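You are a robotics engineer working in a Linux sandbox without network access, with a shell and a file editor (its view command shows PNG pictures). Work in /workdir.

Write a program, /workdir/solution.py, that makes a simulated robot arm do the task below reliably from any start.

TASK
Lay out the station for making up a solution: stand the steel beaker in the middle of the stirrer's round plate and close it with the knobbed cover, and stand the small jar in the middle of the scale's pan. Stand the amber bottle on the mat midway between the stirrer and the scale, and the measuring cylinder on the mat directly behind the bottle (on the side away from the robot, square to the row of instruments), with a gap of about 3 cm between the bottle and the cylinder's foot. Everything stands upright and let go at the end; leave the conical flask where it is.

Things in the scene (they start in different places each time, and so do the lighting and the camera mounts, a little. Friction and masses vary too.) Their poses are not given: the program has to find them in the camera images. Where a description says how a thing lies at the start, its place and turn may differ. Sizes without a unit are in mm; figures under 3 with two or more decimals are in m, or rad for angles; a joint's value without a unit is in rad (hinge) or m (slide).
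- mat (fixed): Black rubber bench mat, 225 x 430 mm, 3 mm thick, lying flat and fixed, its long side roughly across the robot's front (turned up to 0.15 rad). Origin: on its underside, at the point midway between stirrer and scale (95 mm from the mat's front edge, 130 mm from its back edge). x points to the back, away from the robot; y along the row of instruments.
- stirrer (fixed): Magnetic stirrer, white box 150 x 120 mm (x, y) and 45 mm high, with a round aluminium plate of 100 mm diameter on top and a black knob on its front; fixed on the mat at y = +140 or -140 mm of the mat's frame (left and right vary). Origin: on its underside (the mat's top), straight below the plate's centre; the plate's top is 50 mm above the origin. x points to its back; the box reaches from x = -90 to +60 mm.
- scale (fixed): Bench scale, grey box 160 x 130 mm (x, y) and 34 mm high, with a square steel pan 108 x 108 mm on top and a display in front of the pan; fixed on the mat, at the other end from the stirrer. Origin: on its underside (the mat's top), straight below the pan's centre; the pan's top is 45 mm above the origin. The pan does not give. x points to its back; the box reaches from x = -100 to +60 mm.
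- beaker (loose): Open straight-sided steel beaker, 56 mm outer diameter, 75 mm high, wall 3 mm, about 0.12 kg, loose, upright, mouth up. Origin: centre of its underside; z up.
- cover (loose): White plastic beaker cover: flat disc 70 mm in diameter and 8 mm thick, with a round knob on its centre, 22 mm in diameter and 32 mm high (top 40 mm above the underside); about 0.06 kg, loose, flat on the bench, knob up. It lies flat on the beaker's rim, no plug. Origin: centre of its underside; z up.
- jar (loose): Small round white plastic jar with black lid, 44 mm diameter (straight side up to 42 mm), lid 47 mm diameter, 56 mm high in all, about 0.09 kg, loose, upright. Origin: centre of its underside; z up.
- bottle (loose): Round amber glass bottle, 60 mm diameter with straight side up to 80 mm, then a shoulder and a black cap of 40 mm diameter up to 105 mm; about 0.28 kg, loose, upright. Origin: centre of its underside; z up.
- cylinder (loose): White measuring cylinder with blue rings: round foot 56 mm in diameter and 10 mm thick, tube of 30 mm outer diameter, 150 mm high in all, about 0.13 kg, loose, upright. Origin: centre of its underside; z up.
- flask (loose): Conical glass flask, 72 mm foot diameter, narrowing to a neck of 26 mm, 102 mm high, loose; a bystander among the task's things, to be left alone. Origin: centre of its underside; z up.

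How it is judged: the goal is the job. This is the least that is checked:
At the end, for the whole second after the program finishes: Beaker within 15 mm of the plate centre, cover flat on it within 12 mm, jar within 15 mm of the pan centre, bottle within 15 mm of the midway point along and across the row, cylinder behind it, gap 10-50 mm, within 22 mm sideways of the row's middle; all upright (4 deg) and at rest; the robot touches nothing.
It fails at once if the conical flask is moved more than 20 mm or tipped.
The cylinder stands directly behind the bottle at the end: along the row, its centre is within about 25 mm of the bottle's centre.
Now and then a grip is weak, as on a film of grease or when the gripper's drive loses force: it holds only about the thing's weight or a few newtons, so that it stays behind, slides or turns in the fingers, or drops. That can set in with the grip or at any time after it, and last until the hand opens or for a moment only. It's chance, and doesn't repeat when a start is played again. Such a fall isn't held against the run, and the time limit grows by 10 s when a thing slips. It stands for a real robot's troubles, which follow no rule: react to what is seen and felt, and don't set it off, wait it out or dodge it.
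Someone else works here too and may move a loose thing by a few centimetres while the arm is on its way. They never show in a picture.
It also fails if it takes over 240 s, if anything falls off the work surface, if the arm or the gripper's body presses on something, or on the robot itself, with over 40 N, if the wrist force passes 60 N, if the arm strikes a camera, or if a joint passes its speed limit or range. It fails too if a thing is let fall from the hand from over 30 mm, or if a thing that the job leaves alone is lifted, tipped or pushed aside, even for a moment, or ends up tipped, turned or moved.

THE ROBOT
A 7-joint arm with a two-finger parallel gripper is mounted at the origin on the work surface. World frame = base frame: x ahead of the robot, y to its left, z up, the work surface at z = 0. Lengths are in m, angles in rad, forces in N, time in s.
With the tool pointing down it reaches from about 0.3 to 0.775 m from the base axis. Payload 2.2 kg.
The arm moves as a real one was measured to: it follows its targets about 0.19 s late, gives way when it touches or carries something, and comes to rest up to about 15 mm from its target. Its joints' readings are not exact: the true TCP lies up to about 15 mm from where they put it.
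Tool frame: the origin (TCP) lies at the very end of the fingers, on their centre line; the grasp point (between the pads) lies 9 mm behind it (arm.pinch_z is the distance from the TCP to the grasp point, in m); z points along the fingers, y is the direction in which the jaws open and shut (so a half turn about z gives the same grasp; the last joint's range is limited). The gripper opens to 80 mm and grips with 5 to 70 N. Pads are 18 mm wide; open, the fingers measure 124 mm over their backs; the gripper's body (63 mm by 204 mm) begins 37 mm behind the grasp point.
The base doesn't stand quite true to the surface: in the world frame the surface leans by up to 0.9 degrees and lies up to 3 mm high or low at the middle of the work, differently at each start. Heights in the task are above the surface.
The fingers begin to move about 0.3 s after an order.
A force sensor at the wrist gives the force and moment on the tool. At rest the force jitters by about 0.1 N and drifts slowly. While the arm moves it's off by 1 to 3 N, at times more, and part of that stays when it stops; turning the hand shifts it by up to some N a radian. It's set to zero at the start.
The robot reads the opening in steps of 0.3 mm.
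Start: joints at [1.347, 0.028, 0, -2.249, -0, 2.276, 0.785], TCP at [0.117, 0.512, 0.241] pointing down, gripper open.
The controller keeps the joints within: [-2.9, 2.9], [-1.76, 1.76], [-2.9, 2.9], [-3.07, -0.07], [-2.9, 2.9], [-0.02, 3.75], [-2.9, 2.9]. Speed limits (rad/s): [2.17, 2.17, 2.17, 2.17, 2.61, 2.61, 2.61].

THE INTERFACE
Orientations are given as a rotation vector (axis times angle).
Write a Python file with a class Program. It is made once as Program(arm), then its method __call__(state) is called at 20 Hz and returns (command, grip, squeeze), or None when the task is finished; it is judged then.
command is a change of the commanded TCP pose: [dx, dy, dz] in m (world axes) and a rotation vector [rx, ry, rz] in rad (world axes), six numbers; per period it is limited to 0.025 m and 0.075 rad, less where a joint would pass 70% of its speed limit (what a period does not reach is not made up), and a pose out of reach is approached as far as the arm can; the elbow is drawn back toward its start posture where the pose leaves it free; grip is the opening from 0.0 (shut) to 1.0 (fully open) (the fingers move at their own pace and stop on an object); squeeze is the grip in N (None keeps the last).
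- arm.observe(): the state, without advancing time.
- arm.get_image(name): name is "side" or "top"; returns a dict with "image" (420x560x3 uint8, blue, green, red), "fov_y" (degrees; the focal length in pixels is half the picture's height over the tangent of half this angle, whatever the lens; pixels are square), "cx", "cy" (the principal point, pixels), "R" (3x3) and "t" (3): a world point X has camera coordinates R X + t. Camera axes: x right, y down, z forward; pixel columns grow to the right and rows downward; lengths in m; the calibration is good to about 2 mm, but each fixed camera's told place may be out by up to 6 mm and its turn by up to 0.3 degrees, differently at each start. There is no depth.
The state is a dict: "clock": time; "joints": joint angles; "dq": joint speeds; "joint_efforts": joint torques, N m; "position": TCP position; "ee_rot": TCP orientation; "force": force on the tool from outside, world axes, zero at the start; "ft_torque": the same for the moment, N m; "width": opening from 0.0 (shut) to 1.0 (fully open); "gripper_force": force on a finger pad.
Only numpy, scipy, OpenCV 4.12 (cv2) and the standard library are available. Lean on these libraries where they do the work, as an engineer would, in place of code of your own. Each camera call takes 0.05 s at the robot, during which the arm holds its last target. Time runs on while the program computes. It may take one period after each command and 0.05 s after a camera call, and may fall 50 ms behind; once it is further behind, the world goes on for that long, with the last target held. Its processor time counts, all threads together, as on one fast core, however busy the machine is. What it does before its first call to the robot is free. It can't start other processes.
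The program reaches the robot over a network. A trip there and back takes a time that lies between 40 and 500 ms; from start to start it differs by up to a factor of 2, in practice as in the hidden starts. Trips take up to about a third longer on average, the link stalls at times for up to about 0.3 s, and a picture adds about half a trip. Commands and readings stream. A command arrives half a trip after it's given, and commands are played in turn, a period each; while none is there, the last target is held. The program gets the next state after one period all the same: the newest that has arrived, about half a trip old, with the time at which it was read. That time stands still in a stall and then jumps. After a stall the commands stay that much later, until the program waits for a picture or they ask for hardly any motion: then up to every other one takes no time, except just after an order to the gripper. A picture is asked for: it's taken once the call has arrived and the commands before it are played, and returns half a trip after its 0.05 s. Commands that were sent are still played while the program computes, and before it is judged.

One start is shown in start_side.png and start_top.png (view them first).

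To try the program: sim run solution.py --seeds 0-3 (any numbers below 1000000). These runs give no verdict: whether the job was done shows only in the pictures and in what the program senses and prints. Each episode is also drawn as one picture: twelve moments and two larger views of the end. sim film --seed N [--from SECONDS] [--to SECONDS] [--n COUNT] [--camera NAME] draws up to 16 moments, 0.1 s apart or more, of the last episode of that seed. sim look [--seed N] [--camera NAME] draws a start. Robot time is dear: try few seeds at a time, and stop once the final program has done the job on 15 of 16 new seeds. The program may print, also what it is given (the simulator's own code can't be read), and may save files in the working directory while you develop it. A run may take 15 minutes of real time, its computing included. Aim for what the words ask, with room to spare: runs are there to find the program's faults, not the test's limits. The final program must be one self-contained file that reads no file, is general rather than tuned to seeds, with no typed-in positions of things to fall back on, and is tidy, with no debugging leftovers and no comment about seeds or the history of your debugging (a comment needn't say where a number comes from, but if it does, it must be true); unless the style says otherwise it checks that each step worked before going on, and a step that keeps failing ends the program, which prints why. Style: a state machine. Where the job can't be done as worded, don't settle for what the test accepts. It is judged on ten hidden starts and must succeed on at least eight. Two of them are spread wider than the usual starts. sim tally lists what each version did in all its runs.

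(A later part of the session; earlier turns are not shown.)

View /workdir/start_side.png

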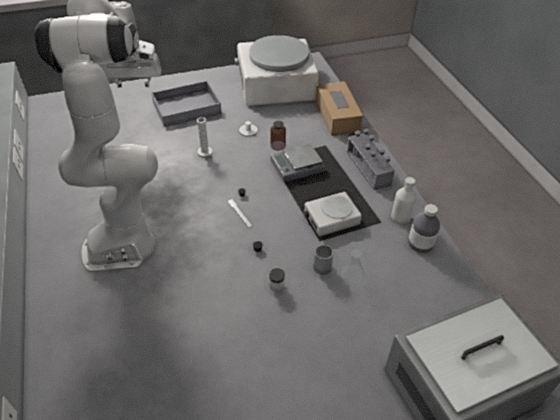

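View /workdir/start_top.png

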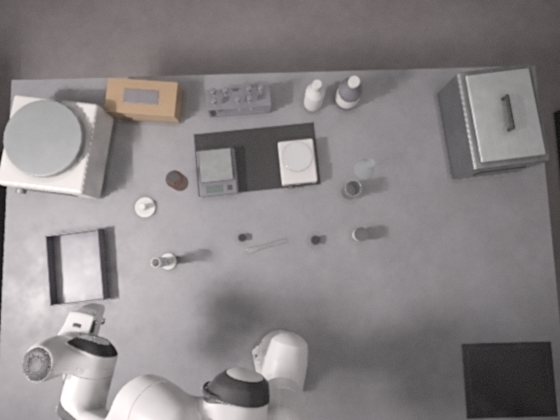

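```bash
cd /workdir; cat > exp1.py <<'E'
import numpy as np, pickle
from scipy.spatial.transform import Rotation as Ro
def down(yaw,tilt=0): return Ro.from_euler('z',yaw)*Ro.from_euler('y',-tilt)*Ro.from_euler('x',np.pi)
class Program:
    def __init__(s, arm):
        s.arm=arm; s.g=None; s.log=[]; s.shots=[]; s.grip=1.
    def __call__(s, st):
        s.st=st
        if s.g is None:
            s.p=st['position'].copy(); s.r=Ro.from_rotvec(st['ee_rot']); s.g=s.run()
        try: c=next(s.g)
        except StopIteration:
            pickle.dump((s.log,s.shots),open('data/e1_%d.pkl'%int(abs(s.shots[0]['top']['t'][0])*1e7),'wb')); return None
        s.log.append(dict(st,cmd=s.p.copy(),cr=s.r.as_rotvec(),grip=s.grip))
        return c,s.grip,20
    def wait(s,t):
        for _ in range(int(t*20)): yield np.zeros(6)
    def move(s,p,r,v=0.25):
        p0=s.p.copy(); r0=s.r; d=np.array(p)-p0; w=(r*r0.inv()).as_rotvec()
        n=int(20*max(np.linalg.norm(d)/v,np.linalg.norm(w)/0.7,0.4))+1
        u=np.linspace(0,1,n+1); u=u*u*(3-2*u)
        for k in np.diff(u):
            s.p=s.p+k*d; s.r=Ro.from_rotvec(k*w)*s.r
            yield np.r_[k*d,k*w]
    def shot(s):
        s.shots.append(dict(top=s.arm.get_image('top'),side=s.arm.get_image('side'),st=s.arm.observe()))
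    def run(s):
        s.shot()
        for p,yaw,tilt in [((.45,.35,.2),1.57,0),((.45,.35,.2),0,0),((.55,0,.2),0,0),((.55,0,.2),1.57,0),((.45,-.35,.2),0,0),((.45,-.35,.2),-1.57,0),((.5,-.3,.2),0,.6),((.6,0,.2),0,.6),((.5,.3,.2),0,.6)]:
            yield from s.move(p,down(yaw,tilt))
            yield from s.wait(1.5)
            s.shot()
            s.grip=1-s.grip
            yield from s.wait(1.5)
            s.shot()
E
sim run exp1.py --seeds 0; cat > a1.py <<'E'
import pickle,numpy as np,cv2,glob
from scipy.spatial.transform import Rotation as Ro
np.set_printoptions(precision=4,suppress=True,linewidth=200)
log,shots=pickle.load(open('data/e1_221641.pkl','rb'))
def proj(c,X):
    f=210/np.tan(np.radians(c['fov_y'])/2); Y=np.atleast_2d(X)@c['R'].T+c['t']; return Y[:,:2]/Y[:,2:]*f+[c['cx'],c['cy']]
rows=[]
for i in range(1,len(shots),2):
    row=[]
    for n in('top','side'):
        for s in shots[i:i+2]:
            u=proj(s[n],s['st']['position'])[0]
            im=cv2.resize(cv2.getRectSubPix(s[n]['image'],(90,80),(round(u[0])+.5,round(u[1])-15+.5)),None,fx=4,fy=4,interpolation=cv2.INTER_CUBIC)
            cv2.circle(im,(int(178+4*(u[0]-round(u[0]))),int(218+4*(u[1]-round(u[1])))),2,(0,0,255),-1)
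            row.append(im)
    rows.append(np.hstack(row))
cv2.imwrite('pics/a.png',np.vstack(rows[:5]));cv2.imwrite('pics/b.png',np.vstack(rows[5:]))
for i,l in enumerate(log[:260:3]):
    print(round(l['clock'],2),l['cmd'],(l['position']-l['cmd'])*1000,(Ro.from_rotvec(l['ee_rot'])*Ro.from_rotvec(l['cr']).inv()).as_rotvec(),l['force'].round(1),l['grip'],round(l['width'],2))
for n in('top','side'):
    c=shots[0][n]; print(-c['R'].T@c['t'])
E
python3 a1.py; python3 -c "import matplotlib"
```

View /workdir/pics/a.png

View /workdir/pics/b.png

```text
seed 0: ran (65.03 s)
  peaks (forces smoothed over 0.04 s; joint_speed as a share of its limit): {'wrist_N': 1.57, 'joint_speed': 0.71}
seed 0 drawn, picture: /workdir/pics/film_17_0.png
1 run
0.0 [0.1184 0.5116 0.2419] [-1.0842  0.5283  0.1369] [ 0.     -0.     -0.0007] [0. 0. 0.] 1.0 1.0
0.95 [0.1335 0.5042 0.24  ] [-16.1615   7.876    2.0384] [ 0.0001 -0.     -0.0109] [-0.  -0.2  0.2] 1.0 1.0
1.07 [0.1632 0.4897 0.2362] [-45.8811  22.358    5.7936] [ 0.0002 -0.     -0.031 ] [-0.2 -0.1  0.1] 1.0 1.0
1.26 [0.2036 0.4701 0.2311] [-86.0315  41.9796  10.8874] [ 0.0005 -0.0001 -0.0586] [-0.2  0.   0.1] 1.0 1.0
1.4 [0.2506 0.4472 0.2252] [-128.1143   63.5756   16.6655] [ 0.0003 -0.0002 -0.0909] [-1.1  1.2 -0.2] 1.0 1.0
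1.53 [0.3003 0.423  0.2189] [-160.5105   81.087    20.638 ] [-0.0048  0.0003 -0.1148] [-1.8  1.   0. ] 1.0 1.0
1.68 [0.3486 0.3994 0.2128] [-173.5988   88.9024   21.7837] [-0.0136  0.0022 -0.1292] [-1.1  0.6 -0.2] 1.0 1.0
1.83 [0.3917 0.3784 0.2074] [-171.0738   87.7069   22.2911] [-0.0146  0.0026 -0.1335] [-0.4  0.7 -0.3] 1.0 1.0
1.98 [0.4254 0.362  0.2031] [-158.7668   78.6606   23.4508] [-0.0121  0.0014 -0.1276] [-0.2 -0.5  0. ] 1.0 1.0
2.17 [0.4458 0.3521 0.2005] [-116.4449   49.597    19.4355] [-0.0106 -0.0044 -0.0955] [-0.9 -0.2 -0. ] 1.0 1.0
2.28 [0.45 0.35 0.2 ] [-92.2995  33.9028  16.1225] [-0.0124 -0.0053 -0.0791] [0.7 0.2 0.2] 1.0 1.0
2.47 [0.45 0.35 0.2 ] [-51.8367  13.0307  11.3159] [-0.012  -0.0053 -0.0449] [-0.1  0.3  0.1] 1.0 1.0
2.6 [0.45 0.35 0.2 ] [-25.3982   0.8078   7.8284] [-0.0112 -0.0069 -0.0262] [ 0.1 -0.7 -0.1] 1.0 1.0
2.73 [0.45 0.35 0.2 ] [-7.9953 -6.9758  4.4909] [-0.0123 -0.0085 -0.016 ] [ 0.8 -0.1 -1. ] 1.0 1.0
2.88 [0.45 0.35 0.2 ] [-0.1769 -8.9973  1.6524] [-0.0149 -0.0093 -0.0106] [ 0.1 -0.5 -0.1] 1.0 1.0
3.06 [0.45 0.35 0.2 ] [-1.5511 -5.361   1.1321] [-0.0132 -0.0081 -0.0043] [-0.2  0.2 -0. ] 1.0 1.0
3.2 [0.45 0.35 0.2 ] [-2.3085 -3.9168  1.2046] [-0.0113 -0.0071 -0.002 ] [-0.4 -0.  -0.1] 1.0 1.0
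3.37 [0.45 0.35 0.2 ] [-2.1342 -3.9563  1.0981] [-0.0095 -0.0056 -0.0027] [-0.3 -0.3  0. ] 1.0 1.0
3.51 [0.45 0.35 0.2 ] [-1.9981 -4.0391  0.9879] [-0.0081 -0.0043 -0.0035] [-0.3  0.1 -0.2] 1.0 1.0
3.61 [0.45 0.35 0.2 ] [-2.0329 -3.9288  0.9196] [-0.0071 -0.0034 -0.0036] [-0.5  0.1 -0.2] 1.0 1.0
3.82 [0.45 0.35 0.2 ] [-2.2083 -3.5652  0.797 ] [-0.0051 -0.0017 -0.0035] [-0.2  0.2 -0.1] 0.0 1.0
4.97 [0.45 0.35 0.2 ] [-2.4214 -2.9975  0.5735] [-0.0007  0.002  -0.0038] [-0.3  0.1  0. ] 0.0 1.0
5.1 [0.45 0.35 0.2 ] [-2.4245 -2.9929  0.57  ] [-0.0007  0.002  -0.0038] [-0.4  0.  -0.2] 0.0 1.0
5.27 [0.45 0.35 0.2 ] [-2.47   -2.9325  0.5563] [-0.0005  0.0022 -0.0037] [-0.2 -0.  -0. ] 0.0 1.0
5.41 [0.45 0.35 0.2 ] [-2.5715 -2.7816  0.5153] [ 0.0001  0.0027 -0.0036] [-0.4  0.3 -0.1] 0.0 0.99
5.56 [0.45 0.35 0.2 ] [-2.619  -2.6838  0.4684] [ 0.001   0.0035 -0.0037] [-0.3  0.   0. ] 0.0 0.84
5.72 [0.45 0.35 0.2 ] [-2.6436 -2.609   0.4271] [ 0.0019  0.0043 -0.0038] [-0.3  0.2 -0.3] 0.0 0.64
5.86 [0.45 0.35 0.2 ] [-2.7025 -2.4931  0.3899] [ 0.0028  0.005  -0.0038] [-0.3  0.2 -0.1] 0.0 0.47
6.03 [0.45 0.35 0.2 ] [-2.7784 -2.3542  0.348 ] [ 0.0038  0.0058 -0.0039] [-0.3  0.1  0. ] 0.0 0.26
6.17 [0.45 0.35 0.2 ] [-2.8348 -2.2516  0.3188] [ 0.0046  0.0065 -0.0039] [-0.6  0.2 -0. ] 0.0 0.08
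6.31 [0.45 0.35 0.2 ] [-2.8772 -2.1693  0.2875] [ 0.0053  0.0071 -0.0016] [-0.4  0.1 -0.3] 0.0 0.01
7.47 [0.45 0.35 0.2 ] [-2.786  -2.1877  0.216 ] [0.006  0.0076 0.0332] [-0.3  0.  -0.1] 0.0 0.01
7.62 [0.45 0.35 0.2 ] [-2.7847 -2.187   0.2191] [0.0063 0.0074 0.1004] [-0.4  0.3  0. ] 0.0 0.01
7.75 [0.45 0.35 0.2 ] [-2.781  -2.1953  0.213 ] [0.0067 0.0071 0.1963] [-0.4  0.3 -0.3] 0.0 0.01
7.92 [0.45 0.35 0.2 ] [-2.4623 -2.6091  0.2069] [0.0072 0.0069 0.3048] [-0.3  0.4  0.2] 0.0 0.01
8.06 [0.45 0.35 0.2 ] [-2.299  -2.8196  0.2038] [0.0076 0.0065 0.4083] [-0.1  0.3 -0.2] 0.0 0.01
8.22 [0.45 0.35 0.2 ] [-2.2979 -2.8182  0.2047] [0.0079 0.0062 0.4889] [-0.5  0.2  0.3] 0.0 0.01
8.35 [0.45 0.35 0.2 ] [-2.2997 -2.8179  0.2026] [0.0081 0.0059 0.5599] [-0.5 -0.5  0.6] 0.0 0.01
8.52 [0.45 0.35 0.2 ] [-2.2986 -2.8171  0.2061] [0.0082 0.0058 0.5849] [-0.2  0.3 -0.1] 0.0 0.01
8.68 [0.45 0.35 0.2 ] [-2.0993 -3.07    0.2108] [0.0081 0.0058 0.5919] [ 0.3 -0.3 -0.4] 0.0 0.01
8.8 [0.45 0.35 0.2 ] [-1.5636 -3.7485  0.2524] [0.0074 0.0053 0.61  ] [ 0.7 -0.  -0.2] 0.0 0.01
8.96 [0.45 0.35 0.2 ] [-1.1709 -4.2227  0.3412] [0.0058 0.0047 0.5738] [ 0.4 -0.9 -0. ] 0.0 0.01
9.12 [0.45 0.35 0.2 ] [-1.1133 -4.2513  0.4511] [0.0041 0.004  0.516 ] [ 0.4 -0.8  0.1] 0.0 0.01
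9.27 [0.45 0.35 0.2 ] [-1.0652 -4.2885  0.5367] [0.0026 0.0033 0.4452] [ 1.2 -0.5  0.2] 0.0 0.01
9.41 [0.45 0.35 0.2 ] [-0.9599 -4.3889  0.6215] [0.0015 0.0028 0.3598] [ 0.5 -0.7  0.4] 0.0 0.01
9.57 [0.45 0.35 0.2 ] [-0.8657 -4.4878  0.6857] [0.0006 0.0023 0.2407] [ 1.  -1.   0.1] 0.0 0.01
9.71 [0.45 0.35 0.2 ] [-0.84   -4.5052  0.7147] [0.0002 0.0021 0.1465] [ 0.9 -1.1 -0.4] 0.0 0.01
9.8 [0.45 0.35 0.2 ] [-0.8504 -4.4985  0.7104] [0.0002 0.0021 0.0983] [ 1. -1. -0.] 0.0 0.01
10.0 [0.45 0.35 0.2 ] [-0.8497 -4.499   0.7107] [0.0001 0.0021 0.0343] [ 0.9 -1.2 -0. ] 0.0 0.01
10.16 [0.45 0.35 0.2 ] [-0.8518 -4.5034  0.7035] [0.0001 0.0021 0.0196] [ 1.  -0.9  0.1] 0.0 0.01
10.3 [0.45 0.35 0.2 ] [-0.8521 -4.4984  0.7074] [0.0001 0.0021 0.0158] [ 1.  -1.3  0.2] 0.0 0.01
10.47 [0.45 0.35 0.2 ] [-1.0452 -4.2511  0.6972] [0.0002 0.0022 0.0144] [ 1.3 -1.   0.1] 0.0 0.01
10.6 [0.45 0.35 0.2 ] [-1.5046 -3.6718  0.6591] [0.0006 0.0026 0.0141] [ 1.3 -1.   0.3] 0.0 0.01
10.77 [0.45 0.35 0.2 ] [-1.774  -3.3529  0.574 ] [0.0015 0.0034 0.0136] [ 0.9 -1.   0.2] 0.0 0.01
10.92 [0.45 0.35 0.2 ] [-1.7828 -3.373   0.4994] [0.0023 0.0042 0.0131] [ 1.1 -1.1  0.1] 0.0 0.01
11.07 [0.45 0.35 0.2 ] [-1.8228 -3.3458  0.4315] [0.0031 0.005  0.0126] [ 1.1 -1.  -0. ] 1.0 0.01
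12.18 [0.45 0.35 0.2 ] [-2.1251 -3.0291  0.2396] [0.0056 0.0073 0.0111] [ 0.9 -1.  -0.1] 1.0 0.01
12.3 [0.45 0.35 0.2 ] [-2.1195 -3.0321  0.2452] [0.0056 0.0073 0.0111] [ 0.9 -1.  -0.2] 1.0 0.01
12.47 [0.45 0.35 0.2 ] [-2.1458 -3.0034  0.2352] [0.0056 0.0074 0.0111] [ 0.9 -1.1  0.2] 1.0 0.01
12.62 [0.45 0.35 0.2 ] [-2.2171 -2.9162  0.2163] [0.006  0.0077 0.0109] [ 1.1 -1.1  0. ] 1.0 0.01
12.78 [0.45 0.35 0.2 ] [-2.2904 -2.8387  0.178 ] [0.0066 0.0082 0.0106] [ 0.9 -1.1 -0.1] 1.0 0.15
12.93 [0.45 0.35 0.2 ] [-2.3405 -2.7839  0.1421] [0.0071 0.0087 0.0103] [ 0.9 -1.  -0.1] 1.0 0.35
13.07 [0.45 0.35 0.2 ] [-2.3936 -2.7313  0.1122] [0.0076 0.0092 0.01  ] [ 1.3 -1.1 -0. ] 1.0 0.51
13.2 [0.45 0.35 0.2 ] [-2.4339 -2.6918  0.0842] [0.008  0.0095 0.0099] [ 1.2 -1.1  0.1] 1.0 0.68
13.38 [0.45 0.35 0.2 ] [-2.4521 -2.6815  0.0524] [0.008  0.0096 0.0098] [ 1.3 -1.1 -0.1] 1.0 0.89
13.53 [0.4503 0.3489 0.2   ] [-2.7842 -1.5403  0.0313] [0.008  0.0097 0.0098] [ 1.2 -1.1 -0.1] 1.0 1.0
14.67 [0.4549 0.333  0.2   ] [-7.3198 14.2868 -0.0393] [0.0079 0.0098 0.0097] [ 1.  -1.3  0.1] 1.0 1.0
14.83 [0.4638 0.3017 0.2   ] [-16.2511  45.5513  -0.0391] [0.0079 0.0098 0.0097] [ 0.8 -1.2 -0. ] 1.0 1.0
15.0 [0.4759 0.2593 0.2   ] [-28.2144  87.8026  -0.0388] [0.0078 0.0097 0.0094] [ 0.7 -1.  -0.1] 1.0 1.0
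15.11 [0.4901 0.2098 0.2   ] [-40.4391 134.7862  -0.0382] [0.0069 0.0091 0.0052] [ 0.3 -0.2  0.2] 1.0 1.0
15.29 [0.505  0.1575 0.2   ] [-44.512  167.5812  -2.1166] [ 0.0013  0.0114 -0.0085] [ 0.6  0.7 -0.3] 1.0 1.0
15.45 [0.5195 0.1067 0.2   ] [-43.9455 179.1296  -4.7303] [-0.0064  0.0182 -0.0132] [1.5 0.4 0.4] 1.0 1.0
15.6 [0.5325 0.0614 0.2   ] [-40.9418 175.2471  -4.7532] [-0.0091  0.0195 -0.0164] [ 2.3 -3.1  0.1] 1.0 1.0
15.76 [0.5426 0.0259 0.2   ] [-38.8836 163.7904  -3.4259] [-0.009   0.019  -0.0176] [ 1.9 -0.6 -0.2] 1.0 1.0
15.88 [0.5487 0.0045 0.2   ] [-35.1096 145.6428  -2.6047] [-0.0094  0.0179 -0.0155] [ 1.7 -0.6 -0.3] 1.0 1.0
16.05 [0.55 0.   0.2 ] [-23.0974  92.623   -1.8328] [-0.0114  0.016  -0.0144] [ 1.5 -2.2  0. ] 1.0 1.0
16.17 [0.55 0.   0.2 ] [-17.4448  55.7922  -1.2349] [-0.0125  0.0146 -0.0135] [ 1.1 -2.4 -0.2] 1.0 1.0
16.32 [0.55 0.   0.2 ] [-11.7585  18.2725   1.3571] [-0.0132  0.0088 -0.011 ] [ 1.3 -2.3  0.2] 1.0 1.0
16.5 [0.55 0.   0.2 ] [-6.7127 -2.8486  2.8878] [-0.0145  0.0035 -0.0088] [ 1.4 -1.9 -0. ] 1.0 1.0
16.64 [0.55 0.   0.2 ] [-5.1754 -5.4051  2.1871] [-0.0152  0.0036 -0.0072] [ 1.  -1.2  0.1] 1.0 1.0
16.76 [0.55 0.   0.2 ] [-4.8362 -3.0099  1.5023] [-0.0144  0.0045 -0.0029] [ 0.9 -0.7 -0.2] 1.0 1.0
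16.94 [0.55 0.   0.2 ] [-4.6863 -0.9055  1.1597] [-0.0124  0.005   0.0004] [ 0.9 -1.3 -0.1] 1.0 1.0
17.1 [0.55 0.   0.2 ] [-4.561  -1.1066  1.1251] [-0.0108  0.0049 -0.0003] [ 1.3 -1.1  0.1] 1.0 1.0
17.25 [0.55 0.   0.2 ] [-4.4896 -1.2658  1.0596] [-0.0092  0.005  -0.001 ] [ 0.7 -1.2  0. ] 1.0 1.0
17.41 [0.55 0.   0.2 ] [-4.4414 -1.0788  0.9741] [-0.0076  0.0051 -0.001 ] [ 1.2 -1.3 -0.2] 1.0 1.0
17.55 [0.55 0.   0.2 ] [-4.4    -0.8701  0.9082] [-0.0063  0.0052 -0.0009] [ 1.1 -1.4 -0.3] 0.0 1.0
18.76 [0.55 0.   0.2 ] [-4.2615 -0.4471  0.7328] [-0.0019  0.0054 -0.0012] [ 0.9 -1.3 -0.1] 0.0 1.0
[ 0.3324 -0.0343  1.3875]
[ 0.1036 -1.1853  1.2487]
Traceback (most recent call last):
  File "<string>", line 1, in <module>
    import matplotlib
ModuleNotFoundError: No module named 'matplotlib'
```

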